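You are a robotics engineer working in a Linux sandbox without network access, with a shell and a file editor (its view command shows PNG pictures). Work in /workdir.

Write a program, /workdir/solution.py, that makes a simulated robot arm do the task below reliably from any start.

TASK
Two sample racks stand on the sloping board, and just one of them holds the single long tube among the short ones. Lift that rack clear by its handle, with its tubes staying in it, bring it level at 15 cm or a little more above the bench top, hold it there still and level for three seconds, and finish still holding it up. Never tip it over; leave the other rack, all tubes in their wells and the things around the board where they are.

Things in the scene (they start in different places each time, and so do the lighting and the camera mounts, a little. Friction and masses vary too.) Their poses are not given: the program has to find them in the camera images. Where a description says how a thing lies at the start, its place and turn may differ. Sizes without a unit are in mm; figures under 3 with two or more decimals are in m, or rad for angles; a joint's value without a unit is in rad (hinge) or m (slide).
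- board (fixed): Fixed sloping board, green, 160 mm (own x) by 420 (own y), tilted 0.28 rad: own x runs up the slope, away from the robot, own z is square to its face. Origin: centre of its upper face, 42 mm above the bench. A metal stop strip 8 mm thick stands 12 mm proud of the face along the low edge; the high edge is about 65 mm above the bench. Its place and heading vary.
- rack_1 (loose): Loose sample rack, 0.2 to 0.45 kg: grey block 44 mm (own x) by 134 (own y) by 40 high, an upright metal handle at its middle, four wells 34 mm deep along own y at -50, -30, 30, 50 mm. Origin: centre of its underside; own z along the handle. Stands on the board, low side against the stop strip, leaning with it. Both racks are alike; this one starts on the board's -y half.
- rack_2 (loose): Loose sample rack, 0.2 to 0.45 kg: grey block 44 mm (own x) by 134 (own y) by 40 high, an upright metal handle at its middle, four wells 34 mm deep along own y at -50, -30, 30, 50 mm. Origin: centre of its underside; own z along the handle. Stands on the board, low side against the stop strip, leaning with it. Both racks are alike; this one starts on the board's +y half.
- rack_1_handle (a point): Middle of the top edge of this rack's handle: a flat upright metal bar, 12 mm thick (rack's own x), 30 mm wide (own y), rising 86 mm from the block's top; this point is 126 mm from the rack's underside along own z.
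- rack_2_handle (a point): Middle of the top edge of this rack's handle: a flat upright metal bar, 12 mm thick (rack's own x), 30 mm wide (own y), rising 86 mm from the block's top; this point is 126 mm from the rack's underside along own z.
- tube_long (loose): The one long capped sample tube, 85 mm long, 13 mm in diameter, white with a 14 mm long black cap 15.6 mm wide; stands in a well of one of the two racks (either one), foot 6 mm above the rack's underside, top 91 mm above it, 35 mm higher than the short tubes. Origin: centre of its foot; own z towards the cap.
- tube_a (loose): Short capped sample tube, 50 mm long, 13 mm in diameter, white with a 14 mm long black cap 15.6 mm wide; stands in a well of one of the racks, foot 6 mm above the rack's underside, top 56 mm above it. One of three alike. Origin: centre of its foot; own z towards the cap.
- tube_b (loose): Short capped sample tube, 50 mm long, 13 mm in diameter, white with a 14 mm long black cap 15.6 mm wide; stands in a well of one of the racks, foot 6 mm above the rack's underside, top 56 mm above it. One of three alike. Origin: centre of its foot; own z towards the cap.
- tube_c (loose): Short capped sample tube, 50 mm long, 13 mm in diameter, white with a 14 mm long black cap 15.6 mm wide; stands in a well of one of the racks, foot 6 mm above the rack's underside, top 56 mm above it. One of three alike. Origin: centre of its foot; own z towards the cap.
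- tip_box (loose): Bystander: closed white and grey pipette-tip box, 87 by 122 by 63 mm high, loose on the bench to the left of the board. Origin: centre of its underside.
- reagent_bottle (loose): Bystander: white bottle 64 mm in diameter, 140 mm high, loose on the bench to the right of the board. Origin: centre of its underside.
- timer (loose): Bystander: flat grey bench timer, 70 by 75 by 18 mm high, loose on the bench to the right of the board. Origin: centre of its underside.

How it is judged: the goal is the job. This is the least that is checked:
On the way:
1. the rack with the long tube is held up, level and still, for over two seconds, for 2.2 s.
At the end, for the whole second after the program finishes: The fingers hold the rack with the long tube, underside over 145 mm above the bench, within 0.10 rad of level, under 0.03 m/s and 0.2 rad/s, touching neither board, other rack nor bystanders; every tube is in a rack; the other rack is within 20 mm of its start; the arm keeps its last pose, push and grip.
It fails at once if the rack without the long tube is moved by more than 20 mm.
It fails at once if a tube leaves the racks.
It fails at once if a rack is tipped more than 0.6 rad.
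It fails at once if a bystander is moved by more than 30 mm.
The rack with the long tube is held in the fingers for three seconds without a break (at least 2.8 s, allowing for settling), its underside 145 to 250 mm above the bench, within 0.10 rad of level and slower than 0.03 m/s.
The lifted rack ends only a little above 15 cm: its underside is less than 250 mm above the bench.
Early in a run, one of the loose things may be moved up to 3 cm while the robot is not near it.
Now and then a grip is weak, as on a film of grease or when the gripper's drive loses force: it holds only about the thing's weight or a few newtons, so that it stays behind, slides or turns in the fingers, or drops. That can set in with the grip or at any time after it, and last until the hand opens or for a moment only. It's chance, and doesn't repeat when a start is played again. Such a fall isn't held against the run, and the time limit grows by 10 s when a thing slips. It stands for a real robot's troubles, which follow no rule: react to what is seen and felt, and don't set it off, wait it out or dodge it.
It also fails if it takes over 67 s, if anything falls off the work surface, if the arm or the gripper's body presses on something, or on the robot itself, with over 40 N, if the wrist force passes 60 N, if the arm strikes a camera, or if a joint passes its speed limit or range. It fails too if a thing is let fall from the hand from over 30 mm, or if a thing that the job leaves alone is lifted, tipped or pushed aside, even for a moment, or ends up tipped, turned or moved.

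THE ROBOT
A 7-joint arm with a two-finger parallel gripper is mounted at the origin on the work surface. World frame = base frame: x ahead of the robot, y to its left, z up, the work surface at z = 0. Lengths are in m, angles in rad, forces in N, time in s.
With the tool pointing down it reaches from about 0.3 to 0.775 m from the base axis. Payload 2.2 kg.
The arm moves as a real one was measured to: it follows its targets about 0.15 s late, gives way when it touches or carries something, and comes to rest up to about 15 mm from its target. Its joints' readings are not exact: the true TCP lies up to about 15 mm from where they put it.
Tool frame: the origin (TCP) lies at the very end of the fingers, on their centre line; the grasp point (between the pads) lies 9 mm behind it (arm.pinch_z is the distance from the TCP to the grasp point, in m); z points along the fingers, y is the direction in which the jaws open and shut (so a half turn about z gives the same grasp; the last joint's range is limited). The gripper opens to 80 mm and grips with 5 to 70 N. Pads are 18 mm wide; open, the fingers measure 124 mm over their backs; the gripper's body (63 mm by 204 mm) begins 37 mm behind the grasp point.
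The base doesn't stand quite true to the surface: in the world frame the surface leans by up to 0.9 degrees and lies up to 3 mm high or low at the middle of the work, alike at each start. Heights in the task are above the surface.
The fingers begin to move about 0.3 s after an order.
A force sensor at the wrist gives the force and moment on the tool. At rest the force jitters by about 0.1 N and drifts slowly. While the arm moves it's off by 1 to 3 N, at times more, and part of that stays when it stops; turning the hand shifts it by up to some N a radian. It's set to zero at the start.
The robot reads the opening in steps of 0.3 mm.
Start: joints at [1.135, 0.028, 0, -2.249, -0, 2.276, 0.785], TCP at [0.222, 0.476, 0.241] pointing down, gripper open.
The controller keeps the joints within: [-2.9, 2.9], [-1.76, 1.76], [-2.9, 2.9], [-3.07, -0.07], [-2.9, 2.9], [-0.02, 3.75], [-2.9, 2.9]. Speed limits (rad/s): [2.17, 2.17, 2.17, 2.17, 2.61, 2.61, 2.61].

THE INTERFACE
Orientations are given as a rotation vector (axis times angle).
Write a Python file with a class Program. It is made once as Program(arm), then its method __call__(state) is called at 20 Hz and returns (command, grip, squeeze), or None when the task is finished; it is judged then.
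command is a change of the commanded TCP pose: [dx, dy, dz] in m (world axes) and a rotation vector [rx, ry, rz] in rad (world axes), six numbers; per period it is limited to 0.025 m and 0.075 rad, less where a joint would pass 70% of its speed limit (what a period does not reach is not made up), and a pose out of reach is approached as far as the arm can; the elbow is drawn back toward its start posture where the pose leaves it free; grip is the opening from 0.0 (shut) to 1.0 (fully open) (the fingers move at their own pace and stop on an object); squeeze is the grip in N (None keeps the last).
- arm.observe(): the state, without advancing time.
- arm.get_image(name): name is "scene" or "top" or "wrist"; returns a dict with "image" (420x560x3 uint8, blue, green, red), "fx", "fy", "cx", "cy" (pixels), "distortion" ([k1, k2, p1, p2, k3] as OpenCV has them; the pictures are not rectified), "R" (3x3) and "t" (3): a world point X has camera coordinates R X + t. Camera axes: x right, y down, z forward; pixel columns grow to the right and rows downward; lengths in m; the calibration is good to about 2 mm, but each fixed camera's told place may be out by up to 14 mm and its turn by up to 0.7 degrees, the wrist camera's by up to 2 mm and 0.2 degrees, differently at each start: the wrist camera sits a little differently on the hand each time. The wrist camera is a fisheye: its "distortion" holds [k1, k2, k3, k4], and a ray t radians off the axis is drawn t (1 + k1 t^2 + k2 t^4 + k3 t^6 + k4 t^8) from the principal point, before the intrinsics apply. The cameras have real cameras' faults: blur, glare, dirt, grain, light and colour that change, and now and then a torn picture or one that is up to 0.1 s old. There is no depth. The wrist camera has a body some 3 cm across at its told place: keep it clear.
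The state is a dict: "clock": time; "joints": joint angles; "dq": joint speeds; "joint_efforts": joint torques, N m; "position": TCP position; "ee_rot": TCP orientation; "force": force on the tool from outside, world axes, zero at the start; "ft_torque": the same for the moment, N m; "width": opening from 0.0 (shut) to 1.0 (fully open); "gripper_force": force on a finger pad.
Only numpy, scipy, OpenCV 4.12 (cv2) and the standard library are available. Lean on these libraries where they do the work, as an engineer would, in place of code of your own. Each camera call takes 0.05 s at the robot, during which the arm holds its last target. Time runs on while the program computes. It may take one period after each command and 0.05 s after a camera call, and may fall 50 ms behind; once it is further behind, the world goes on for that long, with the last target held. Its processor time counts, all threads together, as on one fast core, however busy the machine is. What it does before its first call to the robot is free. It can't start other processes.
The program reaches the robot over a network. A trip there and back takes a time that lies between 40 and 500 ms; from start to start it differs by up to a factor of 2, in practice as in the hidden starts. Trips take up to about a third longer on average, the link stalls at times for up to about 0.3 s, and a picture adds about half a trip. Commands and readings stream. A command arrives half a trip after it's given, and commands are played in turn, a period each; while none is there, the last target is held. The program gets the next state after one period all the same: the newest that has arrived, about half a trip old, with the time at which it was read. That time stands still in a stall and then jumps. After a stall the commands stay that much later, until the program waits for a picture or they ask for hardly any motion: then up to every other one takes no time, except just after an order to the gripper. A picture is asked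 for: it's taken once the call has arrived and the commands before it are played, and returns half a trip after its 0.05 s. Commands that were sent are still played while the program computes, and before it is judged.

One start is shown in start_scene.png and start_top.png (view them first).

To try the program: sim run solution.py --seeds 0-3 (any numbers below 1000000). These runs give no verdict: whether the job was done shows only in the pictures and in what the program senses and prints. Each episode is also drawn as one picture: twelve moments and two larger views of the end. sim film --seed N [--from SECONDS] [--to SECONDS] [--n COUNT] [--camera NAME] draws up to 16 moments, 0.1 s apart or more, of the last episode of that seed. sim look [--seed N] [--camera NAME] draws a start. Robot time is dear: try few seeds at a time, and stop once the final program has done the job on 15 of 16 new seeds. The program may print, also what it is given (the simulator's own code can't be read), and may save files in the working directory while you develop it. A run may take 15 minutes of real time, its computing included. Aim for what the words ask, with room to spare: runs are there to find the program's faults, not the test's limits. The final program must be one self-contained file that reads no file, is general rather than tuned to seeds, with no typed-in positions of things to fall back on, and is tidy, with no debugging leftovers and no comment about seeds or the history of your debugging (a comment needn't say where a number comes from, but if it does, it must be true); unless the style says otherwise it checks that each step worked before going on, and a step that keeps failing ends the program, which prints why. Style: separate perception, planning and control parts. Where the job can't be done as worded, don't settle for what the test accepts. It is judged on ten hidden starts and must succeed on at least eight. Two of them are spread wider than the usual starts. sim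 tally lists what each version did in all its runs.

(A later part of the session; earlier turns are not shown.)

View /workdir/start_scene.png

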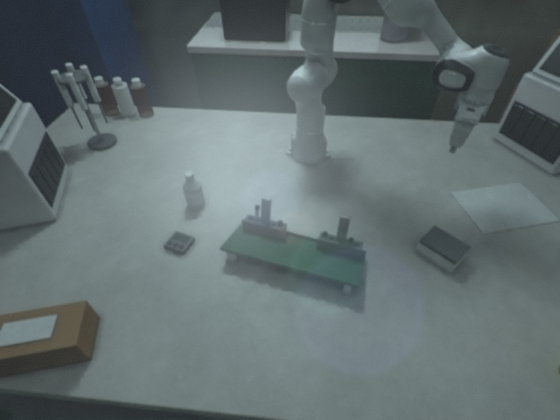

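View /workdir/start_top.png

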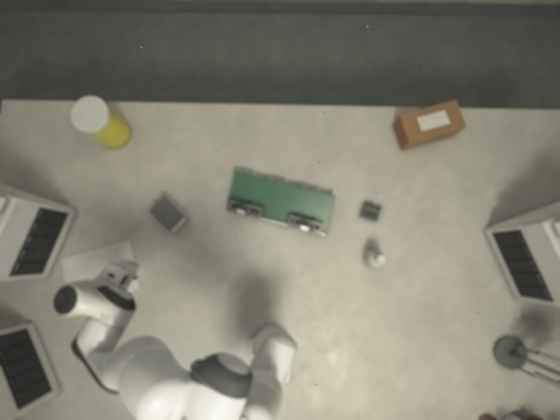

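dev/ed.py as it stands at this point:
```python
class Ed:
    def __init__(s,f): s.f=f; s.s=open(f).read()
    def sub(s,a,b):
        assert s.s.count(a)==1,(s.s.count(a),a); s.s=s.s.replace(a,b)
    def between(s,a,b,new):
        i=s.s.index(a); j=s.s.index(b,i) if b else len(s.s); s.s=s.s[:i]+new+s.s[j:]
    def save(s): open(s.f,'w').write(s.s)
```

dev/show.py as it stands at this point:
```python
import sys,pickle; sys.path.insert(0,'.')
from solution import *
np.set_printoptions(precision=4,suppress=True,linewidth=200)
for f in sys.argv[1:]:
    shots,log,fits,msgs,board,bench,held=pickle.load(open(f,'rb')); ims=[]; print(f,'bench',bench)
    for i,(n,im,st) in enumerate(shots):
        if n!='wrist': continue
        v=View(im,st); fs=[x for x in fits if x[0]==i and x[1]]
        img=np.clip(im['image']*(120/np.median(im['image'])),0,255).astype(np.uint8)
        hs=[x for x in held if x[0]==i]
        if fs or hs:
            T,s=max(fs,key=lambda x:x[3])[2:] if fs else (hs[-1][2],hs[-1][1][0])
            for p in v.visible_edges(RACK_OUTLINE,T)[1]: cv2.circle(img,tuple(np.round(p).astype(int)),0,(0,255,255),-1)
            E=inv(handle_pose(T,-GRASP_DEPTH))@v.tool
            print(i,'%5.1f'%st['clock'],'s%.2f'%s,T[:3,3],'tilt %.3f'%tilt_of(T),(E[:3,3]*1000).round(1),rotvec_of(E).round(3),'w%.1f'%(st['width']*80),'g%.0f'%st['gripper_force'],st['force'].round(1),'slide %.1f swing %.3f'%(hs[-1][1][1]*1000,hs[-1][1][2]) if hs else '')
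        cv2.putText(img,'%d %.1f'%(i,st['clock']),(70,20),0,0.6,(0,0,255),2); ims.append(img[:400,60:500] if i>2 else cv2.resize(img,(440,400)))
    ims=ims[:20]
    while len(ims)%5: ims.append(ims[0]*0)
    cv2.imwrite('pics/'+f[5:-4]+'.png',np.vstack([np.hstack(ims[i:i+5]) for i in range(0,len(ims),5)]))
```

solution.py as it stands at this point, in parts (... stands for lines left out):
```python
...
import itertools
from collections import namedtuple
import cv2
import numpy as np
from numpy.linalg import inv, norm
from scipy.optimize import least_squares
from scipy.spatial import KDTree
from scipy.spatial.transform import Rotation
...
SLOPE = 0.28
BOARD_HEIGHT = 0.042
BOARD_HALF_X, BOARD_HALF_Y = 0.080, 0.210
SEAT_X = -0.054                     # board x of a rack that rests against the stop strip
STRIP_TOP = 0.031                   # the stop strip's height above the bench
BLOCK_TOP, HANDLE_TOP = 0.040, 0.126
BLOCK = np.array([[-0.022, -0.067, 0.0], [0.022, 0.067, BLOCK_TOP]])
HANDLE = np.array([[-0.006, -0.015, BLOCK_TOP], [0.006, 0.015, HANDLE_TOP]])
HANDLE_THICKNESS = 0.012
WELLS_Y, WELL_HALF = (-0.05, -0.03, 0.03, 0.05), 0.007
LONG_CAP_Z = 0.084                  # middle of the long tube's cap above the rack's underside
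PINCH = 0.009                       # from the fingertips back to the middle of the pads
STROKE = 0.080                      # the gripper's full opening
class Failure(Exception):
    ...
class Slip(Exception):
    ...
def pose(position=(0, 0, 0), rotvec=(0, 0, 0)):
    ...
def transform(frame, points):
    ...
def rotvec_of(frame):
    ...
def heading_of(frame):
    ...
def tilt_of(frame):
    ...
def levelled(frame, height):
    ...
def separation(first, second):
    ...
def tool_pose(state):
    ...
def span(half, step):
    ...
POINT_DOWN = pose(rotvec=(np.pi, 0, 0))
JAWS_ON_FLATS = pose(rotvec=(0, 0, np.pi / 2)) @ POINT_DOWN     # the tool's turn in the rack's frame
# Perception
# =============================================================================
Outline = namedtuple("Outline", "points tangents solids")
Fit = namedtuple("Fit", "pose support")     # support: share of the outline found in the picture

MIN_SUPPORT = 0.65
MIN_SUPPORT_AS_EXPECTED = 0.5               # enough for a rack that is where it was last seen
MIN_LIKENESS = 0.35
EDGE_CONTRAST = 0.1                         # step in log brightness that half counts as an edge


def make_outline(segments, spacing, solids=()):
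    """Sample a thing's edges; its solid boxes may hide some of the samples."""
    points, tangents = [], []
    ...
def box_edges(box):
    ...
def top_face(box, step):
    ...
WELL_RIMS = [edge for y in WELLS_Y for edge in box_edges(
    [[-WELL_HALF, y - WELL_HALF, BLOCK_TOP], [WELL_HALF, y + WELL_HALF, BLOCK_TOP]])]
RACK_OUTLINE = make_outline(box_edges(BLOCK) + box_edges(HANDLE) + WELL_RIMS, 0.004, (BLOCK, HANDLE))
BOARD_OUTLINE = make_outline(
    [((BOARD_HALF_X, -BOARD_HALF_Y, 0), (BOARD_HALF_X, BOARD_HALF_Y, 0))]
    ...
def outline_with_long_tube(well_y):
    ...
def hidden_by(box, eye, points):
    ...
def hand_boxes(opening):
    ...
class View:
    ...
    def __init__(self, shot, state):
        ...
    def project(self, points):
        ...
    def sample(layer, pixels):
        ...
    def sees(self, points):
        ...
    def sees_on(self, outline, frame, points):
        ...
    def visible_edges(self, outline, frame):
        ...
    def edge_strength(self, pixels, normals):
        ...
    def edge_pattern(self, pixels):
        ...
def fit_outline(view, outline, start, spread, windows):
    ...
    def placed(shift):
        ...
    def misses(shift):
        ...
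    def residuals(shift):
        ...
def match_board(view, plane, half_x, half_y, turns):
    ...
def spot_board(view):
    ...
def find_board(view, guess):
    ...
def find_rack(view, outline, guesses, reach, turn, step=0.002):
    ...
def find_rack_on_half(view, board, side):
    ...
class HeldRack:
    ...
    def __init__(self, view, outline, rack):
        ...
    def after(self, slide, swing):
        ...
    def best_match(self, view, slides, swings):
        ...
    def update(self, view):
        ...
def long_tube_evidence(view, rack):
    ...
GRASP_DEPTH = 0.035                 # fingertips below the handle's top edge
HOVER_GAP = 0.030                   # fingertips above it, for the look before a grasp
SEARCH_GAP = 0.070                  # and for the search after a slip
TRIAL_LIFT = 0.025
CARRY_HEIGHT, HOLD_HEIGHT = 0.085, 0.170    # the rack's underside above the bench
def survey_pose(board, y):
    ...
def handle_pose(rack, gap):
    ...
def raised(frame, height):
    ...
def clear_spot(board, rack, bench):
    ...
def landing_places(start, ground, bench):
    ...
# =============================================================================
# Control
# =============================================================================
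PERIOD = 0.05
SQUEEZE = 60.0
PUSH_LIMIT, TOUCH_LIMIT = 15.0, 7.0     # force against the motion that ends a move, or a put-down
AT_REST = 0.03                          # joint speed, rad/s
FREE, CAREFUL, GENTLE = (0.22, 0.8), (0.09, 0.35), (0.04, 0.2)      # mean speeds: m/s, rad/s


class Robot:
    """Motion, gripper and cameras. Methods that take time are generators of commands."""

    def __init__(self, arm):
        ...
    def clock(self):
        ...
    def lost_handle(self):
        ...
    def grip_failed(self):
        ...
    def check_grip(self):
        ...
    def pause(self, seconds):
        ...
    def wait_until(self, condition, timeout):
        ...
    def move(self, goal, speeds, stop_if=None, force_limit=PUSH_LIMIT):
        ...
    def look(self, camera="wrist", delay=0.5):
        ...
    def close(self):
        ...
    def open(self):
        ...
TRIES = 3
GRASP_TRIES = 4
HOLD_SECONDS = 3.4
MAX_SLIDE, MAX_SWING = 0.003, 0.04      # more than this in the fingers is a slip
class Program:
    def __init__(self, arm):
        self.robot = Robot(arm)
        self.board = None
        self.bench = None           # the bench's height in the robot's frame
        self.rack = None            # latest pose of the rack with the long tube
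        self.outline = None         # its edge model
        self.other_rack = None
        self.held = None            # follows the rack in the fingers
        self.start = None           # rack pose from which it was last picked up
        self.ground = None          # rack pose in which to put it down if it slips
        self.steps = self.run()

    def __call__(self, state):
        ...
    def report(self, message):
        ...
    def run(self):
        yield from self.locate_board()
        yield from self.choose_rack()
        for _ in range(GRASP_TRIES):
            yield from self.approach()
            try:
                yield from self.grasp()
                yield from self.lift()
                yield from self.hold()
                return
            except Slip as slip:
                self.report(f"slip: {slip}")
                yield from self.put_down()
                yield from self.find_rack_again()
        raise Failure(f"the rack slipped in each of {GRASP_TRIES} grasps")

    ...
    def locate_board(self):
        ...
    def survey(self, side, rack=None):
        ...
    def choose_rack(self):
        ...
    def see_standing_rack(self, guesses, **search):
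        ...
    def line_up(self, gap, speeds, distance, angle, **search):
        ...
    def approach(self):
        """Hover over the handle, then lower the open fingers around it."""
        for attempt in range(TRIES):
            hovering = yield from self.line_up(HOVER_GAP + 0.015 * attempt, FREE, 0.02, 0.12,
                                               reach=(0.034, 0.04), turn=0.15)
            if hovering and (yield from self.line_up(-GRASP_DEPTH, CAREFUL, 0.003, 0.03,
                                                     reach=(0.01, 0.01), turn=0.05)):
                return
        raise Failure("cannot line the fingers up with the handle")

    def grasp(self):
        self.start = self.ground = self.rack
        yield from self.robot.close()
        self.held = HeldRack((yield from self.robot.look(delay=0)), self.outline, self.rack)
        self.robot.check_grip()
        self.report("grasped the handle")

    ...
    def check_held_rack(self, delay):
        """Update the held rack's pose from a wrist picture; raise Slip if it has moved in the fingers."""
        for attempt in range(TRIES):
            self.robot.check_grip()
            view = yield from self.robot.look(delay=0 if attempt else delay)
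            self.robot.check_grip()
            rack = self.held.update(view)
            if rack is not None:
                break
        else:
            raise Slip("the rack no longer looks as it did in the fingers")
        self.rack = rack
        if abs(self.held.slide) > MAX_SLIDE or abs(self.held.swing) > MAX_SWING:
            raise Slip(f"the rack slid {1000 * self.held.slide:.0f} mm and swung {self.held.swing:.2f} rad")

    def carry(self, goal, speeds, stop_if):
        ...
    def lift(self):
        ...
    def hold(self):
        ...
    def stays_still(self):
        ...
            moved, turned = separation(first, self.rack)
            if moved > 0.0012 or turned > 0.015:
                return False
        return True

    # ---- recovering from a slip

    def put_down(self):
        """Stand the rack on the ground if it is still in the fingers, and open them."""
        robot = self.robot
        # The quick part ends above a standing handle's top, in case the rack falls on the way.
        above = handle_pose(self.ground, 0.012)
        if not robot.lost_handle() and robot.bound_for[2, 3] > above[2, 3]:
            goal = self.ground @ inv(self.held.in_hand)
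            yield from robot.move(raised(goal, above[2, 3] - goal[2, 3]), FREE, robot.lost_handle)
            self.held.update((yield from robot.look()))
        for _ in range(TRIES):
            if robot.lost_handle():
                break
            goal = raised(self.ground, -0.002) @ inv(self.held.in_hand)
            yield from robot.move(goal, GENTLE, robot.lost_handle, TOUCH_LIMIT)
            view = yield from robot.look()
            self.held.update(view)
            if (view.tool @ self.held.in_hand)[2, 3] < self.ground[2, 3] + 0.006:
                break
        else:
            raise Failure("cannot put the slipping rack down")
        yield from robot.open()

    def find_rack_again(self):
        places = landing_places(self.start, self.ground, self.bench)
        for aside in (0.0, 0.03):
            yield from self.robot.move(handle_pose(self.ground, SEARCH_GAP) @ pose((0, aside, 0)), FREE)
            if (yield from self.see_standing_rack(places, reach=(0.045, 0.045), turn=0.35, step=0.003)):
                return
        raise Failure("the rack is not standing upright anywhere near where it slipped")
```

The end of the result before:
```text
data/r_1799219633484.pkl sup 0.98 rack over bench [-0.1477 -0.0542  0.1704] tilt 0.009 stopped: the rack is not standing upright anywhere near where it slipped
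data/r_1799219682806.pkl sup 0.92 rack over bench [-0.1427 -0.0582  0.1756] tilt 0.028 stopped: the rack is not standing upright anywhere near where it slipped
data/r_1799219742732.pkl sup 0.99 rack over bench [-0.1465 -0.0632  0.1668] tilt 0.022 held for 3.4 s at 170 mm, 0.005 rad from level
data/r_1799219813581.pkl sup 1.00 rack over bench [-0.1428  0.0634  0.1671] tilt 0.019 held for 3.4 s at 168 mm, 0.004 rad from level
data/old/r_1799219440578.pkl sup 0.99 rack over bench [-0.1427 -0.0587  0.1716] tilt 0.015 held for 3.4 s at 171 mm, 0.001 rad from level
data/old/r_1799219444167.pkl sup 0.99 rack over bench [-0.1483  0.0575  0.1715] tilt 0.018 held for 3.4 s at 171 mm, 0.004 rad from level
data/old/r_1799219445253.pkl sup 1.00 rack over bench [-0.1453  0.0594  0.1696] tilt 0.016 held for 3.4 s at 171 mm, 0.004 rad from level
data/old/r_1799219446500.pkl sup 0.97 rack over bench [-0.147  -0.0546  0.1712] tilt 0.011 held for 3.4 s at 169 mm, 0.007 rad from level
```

```bash
cd /workdir; python3 - <<'E'
import sys; sys.path.insert(0,'dev')
from ed import Ed
e=Ed('solution.py')
e.between("    def put_down(self):","    def find_rack_again",'''    def put_down(self):
        """Lower the rack, if it is still in the fingers, until the ground carries it."""
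        robot = self.robot
        # The brisk part ends above a standing handle's top, in case the rack falls on the way.
        safe_height = handle_pose(self.ground, 0.012)[2, 3]
        if robot.bound_for[2, 3] > safe_height:
            goal = self.ground @ inv(self.held.in_hand)
            yield from robot.move(raised(goal, safe_height - goal[2, 3]), BRISK, robot.lost_handle)
        for _ in range(3 * TRIES):
            if robot.lost_handle():
                return
            seen = self.held.update((yield from robot.look())) is not None
            goal = self.ground @ inv(self.held.in_hand)
            clearance = robot.bound_for[2, 3] - goal[2, 3]
            weight = self.empty_force - robot.state["force"][2]
            if weight < 1.0 and clearance < TRIAL_LIFT + 0.003:
                return
            descent = max(clearance, 0.002) + 0.003 if seen else 0.008
            yield from robot.move(raised(goal, clearance - descent), GENTLE, robot.lost_handle, TOUCH_LIMIT)
        raise Failure("cannot put the slipping rack down")

''')
e.sub("                yield from self.put_down()\n","                yield from self.put_down()\n                yield from self.robot.open()\n")
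e.sub("        self.start = self.ground = self.rack\n","        self.start = self.ground = self.rack\n        self.empty_force = self.robot.state[\"force\"][2]\n")
e.sub("        self.start = None ","        self.empty_force = None     # vertical wrist force with nothing in the hand\n        self.start = None ")
e.sub("FREE, CAREFUL, GENTLE = (0.22, 0.8), (0.09, 0.35), (0.04, 0.2)      # mean speeds: m/s, rad/s","FREE, BRISK, CAREFUL, GENTLE = (0.22, 0.8), (0.14, 0.5), (0.09, 0.35), (0.04, 0.2)  # mean m/s, rad/s")
e.sub("MIN_LIKENESS = 0.35","MIN_LIKENESS = 0.45")
e.sub('''        for attempt in range(TRIES):
            self.robot.check_grip()
            view = yield from self.robot.look(delay=0 if attempt else delay)''','''        for wait in (delay, 0.0):
            self.robot.check_grip()
            view = yield from self.robot.look(delay=wait)''')
e.save()
E
mv data/r_* data/old/
python3 dev/mk.py '("open",0.0,22)'; cp dev/run.py dev/runC.py
python3 dev/mk.py '("weak",6.5,1000)'; cp dev/run.py dev/runD.py
python3 dev/mk.py '("open",3.0,2)'; cp dev/run.py dev/runE.py
sim run dev/runC.py --seeds 42 & sim run dev/runD.py --seeds 43 & sim run dev/runE.py --seeds 44; wait; python3 dev/show.py data/r_*; cat solution.py
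```

```text
seed 42: ran (37.9 s, 1.76 s of it while the program computed)
  peaks (forces smoothed over 0.04 s; joint_speed as a share of its limit): {'wrist_N': 4.37, 'joint_speed': 0.43}
  printed:
      7.2 s  the long tube is on the board's +y half (evidence 1.07 against 0.15)
     16.2 s  grasped the handle
     17.9 s  slip: the handle is not between the pads
     26.4 s  grasped the handle
     36.4 s  held for 3.4 s at 172 mm, 0.004 rad from level
    data/r_1799219951982.pkl
seed 42 drawn, picture: /workdir/pics/film_19_42.png
1 run
seed 44: ran (41.07 s, 2.52 s of it while the program computed)
  peaks (forces smoothed over 0.04 s; joint_speed as a share of its limit): {'wrist_N': 5.72, 'joint_speed': 0.51}
  printed:
      7.8 s  the long tube is on the board's -y half (evidence 1.73 against 0.05)
     16.3 s  grasped the handle
     20.6 s  slip: the handle is not between the pads
     30.6 s  grasped the handle
     39.5 s  held for 3.4 s at 168 mm, 0.012 rad from level
    data/r_1799219957413.pkl
seed 44 drawn, picture: /workdir/pics/film_20_44.png
1 run
seed 43: ran (47.95 s, 3.01 s of it while the program computed)
  peaks (forces smoothed over 0.04 s; joint_speed as a share of its limit): {'wrist_N': 5.83, 'joint_speed': 0.38}
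  printed:
      8.0 s  the long tube is on the board's +y half (evidence 1.99 against 0.01)
     16.4 s  grasped the handle
     24.2 s  slip: the grip has lost its force
     37.3 s  grasped the handle
     46.4 s  held for 3.4 s at 168 mm, 0.001 rad from level
    data/r_1799219962743.pkl
seed 43 drawn, picture: /workdir/pics/film_21_43.png
1 run
data/r_1799219951982.pkl bench 0.006808585986277239
1   4.2 s0.91 [0.6178 0.1142 0.0384] tilt 0.287 [ -5.   63.6 -82.3] [ 0.224 -0.189  1.54 ] w80.1 g0 [ 0.  -0.3 -0.1] 
3   7.2 s0.94 [ 0.6265 -0.0645  0.0372] tilt 0.290 [-41.2  51.3 -86.8] [ 0.23  -0.228  1.58 ] w80.1 g0 [ 0.1 -0.1  0.1] 
4  10.6 s0.82 [0.6191 0.1155 0.0385] tilt 0.298 [ -0.2  -0.5 -66.2] [ 0.033 -0.021  0.003] w80.1 g0 [ 0.  -0.  -0.1] 
5  12.6 s0.84 [0.6189 0.1176 0.039 ] tilt 0.309 [-3.1 -4.3 -3.4] [ 0.005 -0.002  0.001] w80.1 g0 [ 0.2 -0.   0.1] 
6  14.0 s0.84 [0.6188 0.1175 0.0391] tilt 0.309 [-0.7 -1.2 -2.4] [ 0.001 -0.007 -0.   ] w80.1 g0 [ 0.1 -0.1  0.1] 
7  16.2 s0.81 [0.6186 0.1174 0.0392] tilt 0.311 [-0.5 -0.2 -2.4] [ 0.002 -0.007  0.002] w11.4 g60 [ 0.2 -0.   0.3] 
9  20.7 s0.88 [0.6194 0.1163 0.0392] tilt 0.306 [  -0.8   -5.3 -109. ] [ 0.012 -0.014 -0.008] w80.1 g0 [ 0.3  0.  -0.2] 
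10  22.3 s0.86 [0.619  0.1171 0.039 ] tilt 0.305 [ -0.1  -0.5 -63.6] [ 0.01  -0.002  0.002] w80.1 g0 [ 0. -0.  0.] 
11  24.4 s0.82 [0.6187 0.118  0.0391] tilt 0.307 [ 0.3 -1.  -1.5] [0.006 0.002 0.005] w80.1 g0 [ 0.1  0.1 -0.1] 
12  26.4 s0.81 [0.6183 0.1179 0.0392] tilt 0.301 [ 0.2 -0.8 -1.3] [0.    0.004 0.002] w11.4 g60 [ 2.2  0.7 -2.5] 
13  28.2 s0.91 [0.6274 0.1197 0.0593] tilt 0.330 [ 0.2 -0.8 -1.3] [0.    0.006 0.002] w11.4 g60 [ 0.2  0.1 -3.5] slide 0.0 swing -0.002
14  30.7 s0.87 [0.5286 0.0727 0.0906] tilt 0.003 [ 0.1 -0.8 -1.6] [ 0.    -0.005  0.002] w11.4 g60 [ 0.2  0.1 -3.4] slide 0.2 swing 0.009
15  32.7 s0.85 [0.5247 0.0743 0.1786] tilt 0.004 [ 0.2 -0.8 -1.6] [ 0.    -0.     0.002] w11.4 g60 [ 0.2  0.1 -3.5] slide 0.2 swing 0.004
16  33.5 s0.85 [0.5247 0.0743 0.1786] tilt 0.004 [ 0.2 -0.8 -1.6] [ 0.    -0.     0.002] w11.4 g60 [ 0.2  0.1 -3.6] slide 0.2 swing 0.004
17  34.2 s0.85 [0.5247 0.0743 0.1786] tilt 0.004 [ 0.2 -0.8 -1.6] [ 0.    -0.     0.002] w11.4 g60 [ 0.3  0.2 -3.5] slide 0.2 swing 0.004
18  34.9 s0.85 [0.5247 0.0743 0.1786] tilt 0.004 [ 0.2 -0.8 -1.6] [ 0.    -0.     0.002] w11.4 g60 [ 0.2  0.  -3.4] slide 0.2 swing 0.004
19  35.6 s0.85 [0.5247 0.0743 0.1786] tilt 0.004 [ 0.2 -0.8 -1.6] [ 0.    -0.     0.002] w11.4 g60 [ 0.1  0.1 -3.5] slide 0.2 swing 0.004
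20  36.4 s0.85 [0.5247 0.0743 0.1786] tilt 0.004 [ 0.2 -0.8 -1.6] [ 0.    -0.     0.002] w11.4 g60 [ 0.2  0.  -3.4] slide 0.2 swing 0.004
data/r_1799219957413.pkl bench 0.0062951727395462245
2   5.0 s0.92 [ 0.5361 -0.0225  0.0369] tilt 0.276 [-40.5  67.5 -83. ] [ 0.198 -0.208  1.557] w80.1 g0 [ 0.1 -0.1 -0.1] 
4   7.8 s0.92 [ 0.637  -0.2092  0.0394] tilt 0.275 [-37.4  48.9 -86.6] [ 0.229 -0.196  1.557] w80.1 g0 [ 0.  -0.3 -0. ] 
5  11.0 s0.84 [ 0.6386 -0.208   0.0395] tilt 0.283 [ -2.9  -2.1 -64.2] [0.042 0.006 0.002] w80.1 g0 [-0.1 -0.   0. ] 
6  13.0 s0.76 [ 0.6385 -0.2068  0.0411] tilt 0.287 [ 2.9 -4.8 -1.9] [ 0.002 -0.009  0.008] w80.1 g0 [-0.  -0.1  0.1] 
7  14.4 s0.71 [ 0.6388 -0.2065  0.0408] tilt 0.289 [ 0.5 -0.8 -2.6] [-0.002 -0.014  0.002] w80.1 g0 [-0.3 -0.1  0. ] 
8  16.3 s0.67 [ 0.6388 -0.2066  0.041 ] tilt 0.294 [ 0.6  0.4 -2.4] [ 0.001 -0.014  0.002] w11.4 g60 [-0.8  0.   0.7] 
9  18.0 s0.99 [ 0.6458 -0.2077  0.0574] tilt 0.303 [ 0.6  0.4 -2.4] [ 0.001 -0.014  0.002] w11.4 g60 [-0.1 -0.1 -4.5] slide 0.0 swing 0.000
12  23.5 s0.88 [ 0.5531 -0.2193  0.0066] tilt 0.002 [  -2.5  -14.7 -106.1] [-0.003  0.001 -0.063] w80.1 g0 [-0.1 -0.3 -0.1] 
13  25.5 s0.77 [ 0.5534 -0.2188  0.007 ] tilt 0.007 [  3.3  -3.3 -64.2] [ 0.028  0.018 -0.001] w80.1 g0 [-0.3 -0.2 -0. ] 
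14  27.4 s0.75 [ 0.5538 -0.2166  0.0095] tilt 0.010 [-1.6 -2.5  2.9] [0.009 0.01  0.007] w80.1 g0 [-0.1 -0.1 -0.1] 
15  28.7 s0.77 [ 0.5537 -0.2169  0.0111] tilt 0.014 [-1.7  1.7  2.6] [0.001 0.006 0.002] w80.1 g0 [-0.1 -0.2 -0.1] 
16  30.6 s0.76 [ 0.5546 -0.2165  0.0113] tilt 0.014 [-2.1  0.2  2.9] [-0.001  0.006 -0.   ] w11.4 g60 [-0.3 -0.3 -2.5] 
17  32.2 s0.96 [ 0.5609 -0.2196  0.0311] tilt 0.042 [-2.1  0.2  2.9] [-0.001  0.008 -0.   ] w11.4 g60 [-0.1 -0.2 -4.3] slide 0.0 swing -0.002
18  34.0 s0.87 [ 0.5506 -0.2172  0.095 ] tilt 0.012 [-2.1  0.2  2.9] [-0.001  0.008 -0.   ] w11.4 g60 [-0.3 -0.3 -4.4] slide 0.0 swing -0.002
19  35.9 s0.94 [ 0.5531 -0.2188  0.1746] tilt 0.012 [-2.1  0.2  3.1] [-0.001  0.008 -0.   ] w11.4 g60 [-0.1 -0.1 -4.3] slide -0.2 swing -0.002
20  36.5 s0.94 [ 0.553  -0.2186  0.1744] tilt 0.011 [-2.1  0.2  2.9] [-0.001  0.006 -0.   ] w11.4 g60 [-0.2 -0.1 -4.3] slide 0.0 swing 0.000
21  37.2 s0.94 [ 0.553  -0.2186  0.1744] tilt 0.011 [-2.1  0.2  2.9] [-0.001  0.006 -0.   ] w11.4 g60 [-0.2 -0.1 -4.3] slide 0.0 swing 0.000
22  37.8 s0.94 [ 0.553  -0.2186  0.1744] tilt 0.011 [-2.1  0.2  2.9] [-0.001  0.006 -0.   ] w11.4 g60 [-0.1 -0.2 -4.3] slide 0.0 swing 0.000
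23  38.4 s0.94 [ 0.553  -0.2186  0.1744] tilt 0.011 [-2.1  0.2  2.9] [-0.001  0.006 -0.   ] w11.4 g60 [-0.1 -0.2 -4.3] slide 0.0 swing 0.000
24  38.9 s0.94 [ 0.553  -0.2186  0.1744] tilt 0.011 [-2.1  0.2  2.9] [-0.001  0.006 -0.   ] w11.4 g60 [-0.1 -0.1 -4.4] slide 0.0 swing 0.000
25  39.5 s0.94 [ 0.5531 -0.2188  0.1744] tilt 0.012 [-2.1  0.2  2.9] [-0.001  0.008 -0.   ] w11.4 g60 [-0.2 -0.2 -4.3] slide 0.0 swing -0.002
data/r_1799219962743.pkl bench 0.0044941380426464575
2   5.2 s0.92 [ 0.5399 -0.11    0.0362] tilt 0.285 [-14.7  54.7 -87.7] [ 0.205 -0.207  1.51 ] w80.1 g0 [-0.1 -0.1 -0. ] 
4   8.0 s0.95 [ 0.5625 -0.3401  0.0368] tilt 0.285 [ -5.1  50.5 -89.3] [ 0.235 -0.21   1.557] w80.1 g0 [-0.1 -0.1  0. ] 
5  11.2 s0.81 [ 0.5403 -0.1057  0.0369] tilt 0.291 [ -4.8  -0.7 -63.9] [ 0.045 -0.013  0.003] w80.1 g0 [-0.   0.1 -0.1] 
6  13.1 s0.75 [ 0.5392 -0.1044  0.0397] tilt 0.292 [ 1.3 -3.4  0.3] [-0.007  0.003  0.005] w80.1 g0 [-0.2 -0.1 -0.1] 
7  14.4 s0.74 [ 0.5397 -0.1045  0.0397] tilt 0.294 [ 0.5  0.6 -1.5] [-0.011 -0.     0.004] w80.1 g0 [-0.3  0.1 -0.1] 
8  16.4 s0.72 [ 0.5404 -0.1043  0.0402] tilt 0.303 [-0.7  0.3 -1.2] [-0.002  0.001 -0.004] w11.4 g60 [-1.3  0.1 -0.5] 
9  18.1 s0.96 [ 0.5457 -0.1047  0.0596] tilt 0.309 [-0.8  0.3 -1.2] [-0.002 -0.003 -0.004] w11.4 g60 [-0.2 -0.  -3.1] slide 0.0 swing 0.004
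10  20.3 s0.77 [ 0.4545 -0.1702  0.0877] tilt 0.009 [-0.7  0.3 -1.7] [-0.002  0.007 -0.004] w11.4 g60 [-0.  -0.1 -3.2] slide 0.5 swing -0.006
11  22.3 s0.83 [ 0.4554 -0.1697  0.1771] tilt 0.009 [-0.7  0.3 -0.4] [-0.002  0.001 -0.004] w11.4 g60 [-0.2 -0.  -3.2] slide -0.8 swing 0.000
12  23.0 s0.84 [ 0.4555 -0.1699  0.1766] tilt 0.007 [-0.7  0.3 -0.9] [-0.002  0.003 -0.004] w11.4 g60 [-0.1  0.  -3.2] slide -0.2 swing -0.002
13  23.6 s0.83 [ 0.4555 -0.1699  0.1766] tilt 0.007 [-0.7  0.3 -0.9] [-0.002  0.003 -0.004] w11.4 g60 [-0.2 -0.  -3.3] slide -0.2 swing -0.002
15  26.1 s0.80 [ 0.4456 -0.1693  0.0504] tilt 0.036 [-0.7  0.3 -0.9] [-0.002  0.001 -0.004] w11.8 g5 [-0.3 -0.  -3. ] slide -0.2 swing 0.000
16  28.5 s0.81 [ 0.4545 -0.1743  0.0122] tilt 0.020 [-0.6  0.3 -0.2] [-0.002  0.016 -0.004] w11.8 g5 [-1.8  0.4  3.6] slide -1.0 swing -0.015
17  31.4 s0.92 [ 0.4556 -0.1766  0.0058] tilt 0.010 [  3.1   0.9 -98.9] [-0.01  -0.007 -0.005] w80.1 g0 [-0.  -0.  -0.1] 
18  33.5 s0.91 [ 0.4559 -0.1761  0.0069] tilt 0.012 [  1.5  -0.1 -62.4] [ 0.016  0.007 -0.002] w80.1 g0 [-0.2  0.  -0.1] 
19  35.4 s0.80 [ 0.4566 -0.1748  0.0071] tilt 0.018 [-1.1 -1.  -0.2] [0.008 0.003 0.005] w80.1 g0 [-0.  -0.1 -0.1] 
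20  37.3 s0.76 [ 0.4563 -0.1749  0.0075] tilt 0.013 [-1.1 -1.2  0.2] [ 0.001  0.003 -0.001] w11.4 g60 [ 0.   0.1 -0.5] 
21  39.0 s0.97 [ 0.4651 -0.1786  0.0278] tilt 0.045 [-1.1 -1.2  0.2] [ 0.001  0.005 -0.001] w11.4 g60 [-0.1 -0.  -3. ] slide 0.0 swing -0.002
22  40.7 s0.92 [ 0.4543 -0.1745  0.0925] tilt 0.003 [-1.1 -1.2  0.2] [ 0.001  0.001 -0.001] w11.4 g60 [ 0.1 -0.  -3.2] slide 0.0 swing 0.002
23  42.7 s0.92 [ 0.4563 -0.1752  0.1724] tilt 0.001 [-1.1 -1.2 -0.1] [ 0.001  0.001 -0.001] w11.4 g60 [-0.   0.  -3.1] slide 0.2 swing 0.002
24  43.4 s0.92 [ 0.4563 -0.175   0.1724] tilt 0.001 [-1.1 -1.2 -0.1] [ 0.001 -0.001 -0.001] w11.4 g60 [ 0. -0. -3.] slide 0.2 swing 0.004
25  44.0 s0.91 [ 0.4563 -0.1752  0.1724] tilt 0.001 [-1.1 -1.2 -0.1] [ 0.001  0.001 -0.001] w11.4 g60 [-0.   0.1 -3.1] slide 0.2 swing 0.002
26  44.6 s0.91 [ 0.4563 -0.175   0.1724] tilt 0.001 [-1.1 -1.2 -0.1] [ 0.001 -0.001 -0.001] w11.4 g60 [-0.   0.  -3.1] slide 0.2 swing 0.004
27  45.2 s0.91 [ 0.4563 -0.1752  0.1724] tilt 0.001 [-1.1 -1.2 -0.1] [ 0.001  0.001 -0.001] w11.4 g60 [-0.   0.1 -3.1] slide 0.2 swing 0.002
28  45.8 s0.91 [ 0.4563 -0.175   0.1724] tilt 0.001 [-1.1 -1.2 -0.1] [ 0.001 -0.001 -0.001] w11.4 g60 [-0.1  0.1 -3. ] slide 0.2 swing 0.004
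29  46.4 s0.91 [ 0.4563 -0.1752  0.1724] tilt 0.001 [-1.1 -1.2 -0.1] [ 0.001  0.001 -0.001] w11.4 g60 [ 0.  0. -3.] slide 0.2 swing 0.002
"""Lift the sample rack that holds the long tube and hold it level above the bench.

Perception  finds the board in the top camera, then fits edge models of the board and
            the racks to wrist pictures and looks for the long tube's black cap.
Planning    turns those poses into tool poses for looking, grasping and carrying.
Control     streams smooth moves, works the gripper and watches force and grip.
Program     runs the steps, checks each one, and grasps anew if the rack slips.

Poses are 4x4 matrices in the robot's frame; lengths are in m and angles in rad.
"""
import itertools
from collections import namedtuple

import cv2
import numpy as np
from numpy.linalg import inv, norm
from scipy.optimize import least_squares
from scipy.spatial import KDTree
from scipy.spatial.transform import Rotation

# =============================================================================
# Geometry
# =============================================================================
SLOPE = 0.28
BOARD_HEIGHT = 0.042
BOARD_HALF_X, BOARD_HALF_Y = 0.080, 0.210
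SEAT_X = -0.054                     # board x of a rack that rests against the stop strip
STRIP_TOP = 0.031                   # the stop strip's height above the bench
BLOCK_TOP, HANDLE_TOP = 0.040, 0.126
BLOCK = np.array([[-0.022, -0.067, 0.0], [0.022, 0.067, BLOCK_TOP]])
HANDLE = np.array([[-0.006, -0.015, BLOCK_TOP], [0.006, 0.015, HANDLE_TOP]])
HANDLE_THICKNESS = 0.012
WELLS_Y, WELL_HALF = (-0.05, -0.03, 0.03, 0.05), 0.007
LONG_CAP_Z = 0.084                  # middle of the long tube's cap above the rack's underside
PINCH = 0.009                       # from the fingertips back to the middle of the pads
STROKE = 0.080                      # the gripper's full opening


class Failure(Exception):
    """A step keeps failing, so the program has to end."""


class Slip(Exception):
    """The grip is weak, or the rack has moved in the fingers or left them."""


def pose(position=(0, 0, 0), rotvec=(0, 0, 0)):
    matrix = np.eye(4)
    matrix[:3, :3] = Rotation.from_rotvec(rotvec).as_matrix()
    matrix[:3, 3] = position
    return matrix


def transform(frame, points):
    return np.asarray(points) @ frame[:3, :3].T + frame[:3, 3]


def rotvec_of(frame):
    return Rotation.from_matrix(frame[:3, :3]).as_rotvec()


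def heading_of(frame):
    return np.arctan2(-frame[0, 1], frame[1, 1])


def tilt_of(frame):
    return np.arccos(np.clip(frame[2, 2], -1, 1))


def levelled(frame, height):
    """The level pose with the same place and heading, at the given height."""
    return pose((frame[0, 3], frame[1, 3], height), (0, 0, heading_of(frame)))


def separation(first, second):
    """Distance and angle between two poses."""
    between = inv(first) @ second
    return norm(between[:3, 3]), norm(rotvec_of(between))


def tool_pose(state):
    return pose(state["position"], state["ee_rot"])


def span(half, step):
    """Evenly spaced values from -half to half, zero among them."""
    count = round(half / step)
    return np.arange(-count, count + 1) * step


POINT_DOWN = pose(rotvec=(np.pi, 0, 0))
JAWS_ON_FLATS = pose(rotvec=(0, 0, np.pi / 2)) @ POINT_DOWN     # the tool's turn in the rack's frame


# =============================================================================
# Perception
# =============================================================================
Outline = namedtuple("Outline", "points tangents solids")
Fit = namedtuple("Fit", "pose support")     # support: share of the outline found in the picture

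MIN_SUPPORT = 0.65
MIN_SUPPORT_AS_EXPECTED = 0.5               # enough for a rack that is where it was last seen
MIN_LIKENESS = 0.45
EDGE_CONTRAST = 0.1                         # step in log brightness that half counts as an edge


def make_outline(segments, spacing, solids=()):
    """Sample a thing's edges; its solid boxes may hide some of the samples."""
    points, tangents = [], []
    for start, end in np.asarray(segments, float):
        count = max(2, round(norm(end - start) / spacing))
        points += [start + (end - start) * (k + 0.5) / count for k in range(count)]
        tangents += [(end - start) / norm(end - start)] * count
    return Outline(np.array(points), np.array(tangents), solids)


def box_edges(box):
    corners = np.unique(list(itertools.product(*np.transpose(box))), axis=0)
    return [(a, b) for a, b in itertools.combinations(corners, 2) if np.count_nonzero(a - b) == 1]


def top_face(box, step):
    """A grid on a box's top face that laps one step over its edges."""
    xs, ys = (span(half + step, step) for half in box[1, :2])
    return np.array(list(itertools.product(xs, ys, box[1, 2:])))


WELL_RIMS = [edge for y in WELLS_Y for edge in box_edges(
    [[-WELL_HALF, y - WELL_HALF, BLOCK_TOP], [WELL_HALF, y + WELL_HALF, BLOCK_TOP]])]
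< truncated lines 231-524 >
...pose(rack, gap):
    """Tool pose along the handle, jaws facing its flats, fingertips `gap` above its top edge."""
    return rack @ pose((0, 0, HANDLE_TOP + gap)) @ JAWS_ON_FLATS


def raised(frame, height):
    return pose((0, 0, height)) @ frame


def clear_spot(board, rack, bench):
    """Level rack pose on the bench in front of the board's middle, on the rack's own side.

    The bystanders stand beside the board, and a rack that slips here meets flat ground.
    """
    base = levelled(board, bench)
    side = np.sign(transform(inv(base), rack[:3, 3])[1])
    return base @ pose((-0.145, side * 0.06, 0))


def landing_places(start, ground, bench):
    """Where a rack that slipped between start and ground may stand: at either, or on the stop strip."""
    if separation(start, ground)[0] < 0.02:
        return [ground]
    return [ground, start, levelled(start, bench + STRIP_TOP) @ pose((-0.015, 0, 0))]


# =============================================================================
# Control
# =============================================================================
PERIOD = 0.05
SQUEEZE = 60.0
PUSH_LIMIT, TOUCH_LIMIT = 15.0, 7.0     # force against the motion that ends a move, or a put-down
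AT_REST = 0.03                          # joint speed, rad/s
FREE, BRISK, CAREFUL, GENTLE = (0.22, 0.8), (0.14, 0.5), (0.09, 0.35), (0.04, 0.2)  # mean m/s, rad/s


class Robot:
    """Motion, gripper and cameras. Methods that take time are generators of commands."""

    def __init__(self, arm):
        self.arm = arm
        self.state = arm.observe()
        self.bound_for = tool_pose(self.state)      # where the commands sent so far will take the tool
        self.opening = 1.0

    @property
    def clock(self):
        return self.state["clock"]

    def lost_handle(self):
        return abs(self.state["width"] * STROKE - HANDLE_THICKNESS) > 0.004

    def grip_failed(self):
        return self.lost_handle() or self.state["gripper_force"] < 0.5 * SQUEEZE

    def check_grip(self):
        if self.lost_handle():
            raise Slip("the handle is not between the pads")
        if self.grip_failed():
            raise Slip("the grip has lost its force")

    def pause(self, seconds):
        for _ in range(round(seconds / PERIOD)):
            yield np.zeros(6), self.opening, SQUEEZE

    def wait_until(self, condition, timeout):
        """Wait until three fresh readings in a row meet the condition; say whether they did."""
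        deadline, last, streak = self.clock + timeout, self.clock, 0
        while streak < 3 and self.clock < deadline:
            yield from self.pause(PERIOD)
            if self.clock > last:
                last, streak = self.clock, streak + 1 if condition() else 0
        return streak >= 3

    def move(self, goal, speeds, stop_if=None, force_limit=PUSH_LIMIT):
        """Move smoothly to the goal; stop short if pushed back or if stop_if() is true."""
        travel = np.r_[goal[:3, 3] - self.bound_for[:3, 3], rotvec_of(goal @ inv(self.bound_for))]
        duration = max(norm(travel[:3]) / speeds[0], norm(travel[3:]) / speeds[1], 0.3)
        progress = (1 - np.cos(np.linspace(0, np.pi, round(duration / PERIOD) + 1))) / 2
        force = self.state["force"]
        for share in np.diff(progress):
            push = self.state["force"] - force
            if (norm(push) > force_limit and push @ travel[:3] < 0) or (stop_if and stop_if()):
                return
            step = travel * share
            self.bound_for = pose(self.bound_for[:3, 3] + step[:3], step[3:]) @ pose(rotvec=rotvec_of(self.bound_for))
            yield step, self.opening, SQUEEZE

    def look(self, camera="wrist", delay=0.5):
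        """Take a picture once the arm is at rest; the next move starts from the pose read then."""
        yield from self.pause(delay)
        for _ in range(4):
            shot = self.arm.get_image(camera)
            self.state = self.arm.observe()
            if np.abs(self.state["dq"]).max() < AT_REST:
                break
        self.bound_for = tool_pose(self.state)
        return View(shot, self.state)

    def close(self):
        self.opening = 0.0
        yield from self.wait_until(lambda: self.state["width"] < 0.05 or not self.grip_failed(), 3.0)

    def open(self):
        self.opening = 1.0
        if not (yield from self.wait_until(lambda: self.state["width"] > 0.9, 4.0)):
            raise Failure("the gripper does not open")


# =============================================================================
# The task
# =============================================================================
TRIES = 3
GRASP_TRIES = 4
HOLD_SECONDS = 3.4
MAX_SLIDE, MAX_SWING = 0.003, 0.04      # more than this in the fingers is a slip


class Program:
    def __init__(self, arm):
        self.robot = Robot(arm)
        self.board = None
        self.bench = None           # the bench's height in the robot's frame
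        self.rack = None            # latest pose of the rack with the long tube
        self.outline = None         # its edge model
        self.other_rack = None
        self.held = None            # follows the rack in the fingers
        self.empty_force = None     # vertical wrist force with nothing in the hand
        self.start = None           # rack pose from which it was last picked up
        self.ground = None          # rack pose in which to put it down if it slips
        self.steps = self.run()

    def __call__(self, state):
        self.robot.state = state
        try:
            return next(self.steps, None)
        except Failure as failure:
            self.report(f"stopped: {failure}")
            return None

    def report(self, message):
        print(f"{self.robot.clock:5.1f} s  {message}")

    def run(self):
        yield from self.locate_board()
        yield from self.choose_rack()
        for _ in range(GRASP_TRIES):
            yield from self.approach()
            try:
                yield from self.grasp()
                yield from self.lift()
                yield from self.hold()
                return
            except Slip as slip:
                self.report(f"slip: {slip}")
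                yield from self.put_down()
                yield from self.robot.open()
                yield from self.find_rack_again()
        raise Failure(f"the rack slipped in each of {GRASP_TRIES} grasps")

    # ---- finding the rack

    def locate_board(self):
        for camera in ("top", "scene") * TRIES:
            self.board = spot_board((yield from self.robot.look(camera, delay=0)))
            if self.board is not None:
                return
        raise Failure("cannot find the board in the fixed cameras")

    def survey(self, side, rack=None):
        """Look at one half of the board; return its rack and each well's evidence of a long tube."""
        y = side * BOARD_HALF_Y / 2 if rack is None else transform(inv(self.board), rack[:3, 3])[1]
        for aside in (0.0, 0.02, -0.02):
            yield from self.robot.move(survey_pose(self.board, y + aside), FREE)
            view = yield from self.robot.look()
            board = find_board(view, self.board)
            if board is not None:
                self.board = board
                rack = find_rack_on_half(view, board, side)
                if rack is not None:
                    return rack, long_tube_evidence(view, rack)
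        raise Failure("cannot make out the board and its racks in the wrist camera")

    def choose_rack(self):
        racks, evidence = {}, {1: 0.0, -1: 0.0}
        for _ in range(TRIES):
            for side in evidence:
                racks[side], seen = yield from self.survey(side, racks.get(side))
                evidence[side] += seen
            other, chosen = sorted(evidence, key=lambda side: evidence[side].max())
            if evidence[chosen].max() > evidence[other].max() + 0.4:
                self.rack, self.other_rack = racks[chosen], racks[other]
                self.outline = outline_with_long_tube(WELLS_Y[evidence[chosen].argmax()])
                self.bench = self.board[2, 3] - BOARD_HEIGHT
                self.report(f"the long tube is on the board's {'+' if chosen > 0 else '-'}y half "
                            f"(evidence {evidence[chosen].max():.2f} against {evidence[other].max():.2f})")
                return
        raise Failure("cannot tell which rack holds the long tube")

    def see_standing_rack(self, guesses, **search):
        """Update the chosen rack's pose from a wrist picture; say whether it was found."""
        for delay in (0.5, 0.0):
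            rack = find_rack((yield from self.robot.look(delay=delay)), self.outline, guesses, **search)
            if rack is not None and separation(rack, self.other_rack)[0] > 0.05:
                self.rack = rack
                return True
        return False

    # ---- grasping

    def line_up(self, gap, speeds, distance, angle, **search):
        """Bring the fingertips to a gap above the handle, correcting by sight; say whether it worked."""
        for attempt in range(TRIES + 1):
            yield from self.robot.move(handle_pose(self.rack, gap), speeds)
            if not (yield from self.see_standing_rack([self.rack], **search)):
                return False
            off, turned = separation(self.robot.bound_for, handle_pose(self.rack, gap))
            slack = 1 + attempt / TRIES
            if off < distance * slack and turned < angle * slack:
                return True
        return False

    def approach(self):
        """Hover over the handle, then lower the open fingers around it."""
        for attempt in range(TRIES):
            hovering = yield from self.line_up(HOVER_GAP + 0.015 * attempt, FREE, 0.02, 0.12,
                                               reach=(0.034, 0.04), turn=0.15)
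            if hovering and (yield from self.line_up(-GRASP_DEPTH, CAREFUL, 0.003, 0.03,
                                                     reach=(0.01, 0.01), turn=0.05)):
                return
        raise Failure("cannot line the fingers up with the handle")

    def grasp(self):
        self.start = self.ground = self.rack
        self.empty_force = self.robot.state["force"][2]
        yield from self.robot.close()
        self.held = HeldRack((yield from self.robot.look(delay=0)), self.outline, self.rack)
        self.robot.check_grip()
        self.report("grasped the handle")

    # ---- lifting and holding

    def check_held_rack(self, delay):
        """Update the held rack's pose from a wrist picture; raise Slip if it has moved in the fingers."""
        for wait in (delay, 0.0):
            self.robot.check_grip()
            view = yield from self.robot.look(delay=wait)
            self.robot.check_grip()
            rack = self.held.update(view)
            if rack is not None:
                break
        else:
            raise Slip("the rack no longer looks as it did in the fingers")
        self.rack = rack
        if abs(self.held.slide) > MAX_SLIDE or abs(self.held.swing) > MAX_SWING:
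            raise Slip(f"the rack slid {1000 * self.held.slide:.0f} mm and swung {self.held.swing:.2f} rad")

    def carry(self, goal, speeds, stop_if):
        """Take the rack to the goal pose and check that it got there, still firmly held."""
        for _ in range(TRIES):
            yield from self.robot.move(goal @ inv(self.held.in_hand), speeds, stop_if)
            yield from self.check_held_rack(delay=0.5)
            off, turned = separation(self.rack, goal)
            if off < 0.018 and turned < 0.1:
                return
        raise Failure("the rack does not get to where it is sent")

    def lift(self):
        robot = self.robot
        yield from self.carry(raised(self.start, TRIAL_LIFT), GENTLE, robot.grip_failed)
        on_bench = self.start[2, 3] < self.bench + STRIP_TOP / 2
        self.ground = levelled(self.start, self.bench) if on_bench else clear_spot(self.board, self.rack, self.bench)
        # Over the stop strip there is nowhere to put the rack down, so only a drop ends this move.
        yield from self.carry(raised(self.ground, CARRY_HEIGHT), CAREFUL, robot.lost_handle)
        yield from self.carry(raised(self.ground, HOLD_HEIGHT), CAREFUL, robot.grip_failed)

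    def hold(self):
        """Level the rack at its height, then watch it until it has been still for long enough."""
        for _ in range(2 * TRIES):
            height, tilt = self.rack[2, 3] - self.bench, tilt_of(self.rack)
            if abs(height - HOLD_HEIGHT) > 0.01 or tilt > 0.035:
                yield from self.carry(levelled(self.rack, self.bench + HOLD_HEIGHT), GENTLE, self.robot.grip_failed)
            elif (yield from self.stays_still()):
                self.report(f"held for {HOLD_SECONDS} s at {1000 * height:.0f} mm, {tilt:.3f} rad from level")
                return
        raise Failure("cannot bring the rack to rest, level and at its height")

    def stays_still(self):
        first, since = self.rack, self.robot.clock
        while self.robot.clock < since + HOLD_SECONDS:
            yield from self.check_held_rack(delay=PERIOD)
            moved, turned = separation(first, self.rack)
            if moved > 0.0012 or turned > 0.015:
                return False
        return True

    # ---- recovering from a slip

    def put_down(self):
        """Lower the rack, if it is still in the fingers, until the ground carries it."""
        robot = self.robot
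        # The brisk part ends above a standing handle's top, in case the rack falls on the way.
        safe_height = handle_pose(self.ground, 0.012)[2, 3]
        if robot.bound_for[2, 3] > safe_height:
            goal = self.ground @ inv(self.held.in_hand)
            yield from robot.move(raised(goal, safe_height - goal[2, 3]), BRISK, robot.lost_handle)
        for _ in range(3 * TRIES):
            if robot.lost_handle():
                return
            seen = self.held.update((yield from robot.look())) is not None
            goal = self.ground @ inv(self.held.in_hand)
            clearance = robot.bound_for[2, 3] - goal[2, 3]
            weight = self.empty_force - robot.state["force"][2]
            if weight < 1.0 and clearance < TRIAL_LIFT + 0.003:
                return
            descent = max(clearance, 0.002) + 0.003 if seen else 0.008
            yield from robot.move(raised(goal, clearance - descent), GENTLE, robot.lost_handle, TOUCH_LIMIT)
        raise Failure("cannot put the slipping rack down")

    def find_rack_again(self):
        places = landing_places(self.start, self.ground, self.bench)
        for aside in (0.0, 0.03):
            yield from self.robot.move(handle_pose(self.ground, SEARCH_GAP) @ pose((0, aside, 0)), FREE)
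            if (yield from self.see_standing_rack(places, reach=(0.045, 0.045), turn=0.35, step=0.003)):
                return
        raise Failure("the rack is not standing upright anywhere near where it slipped")
```

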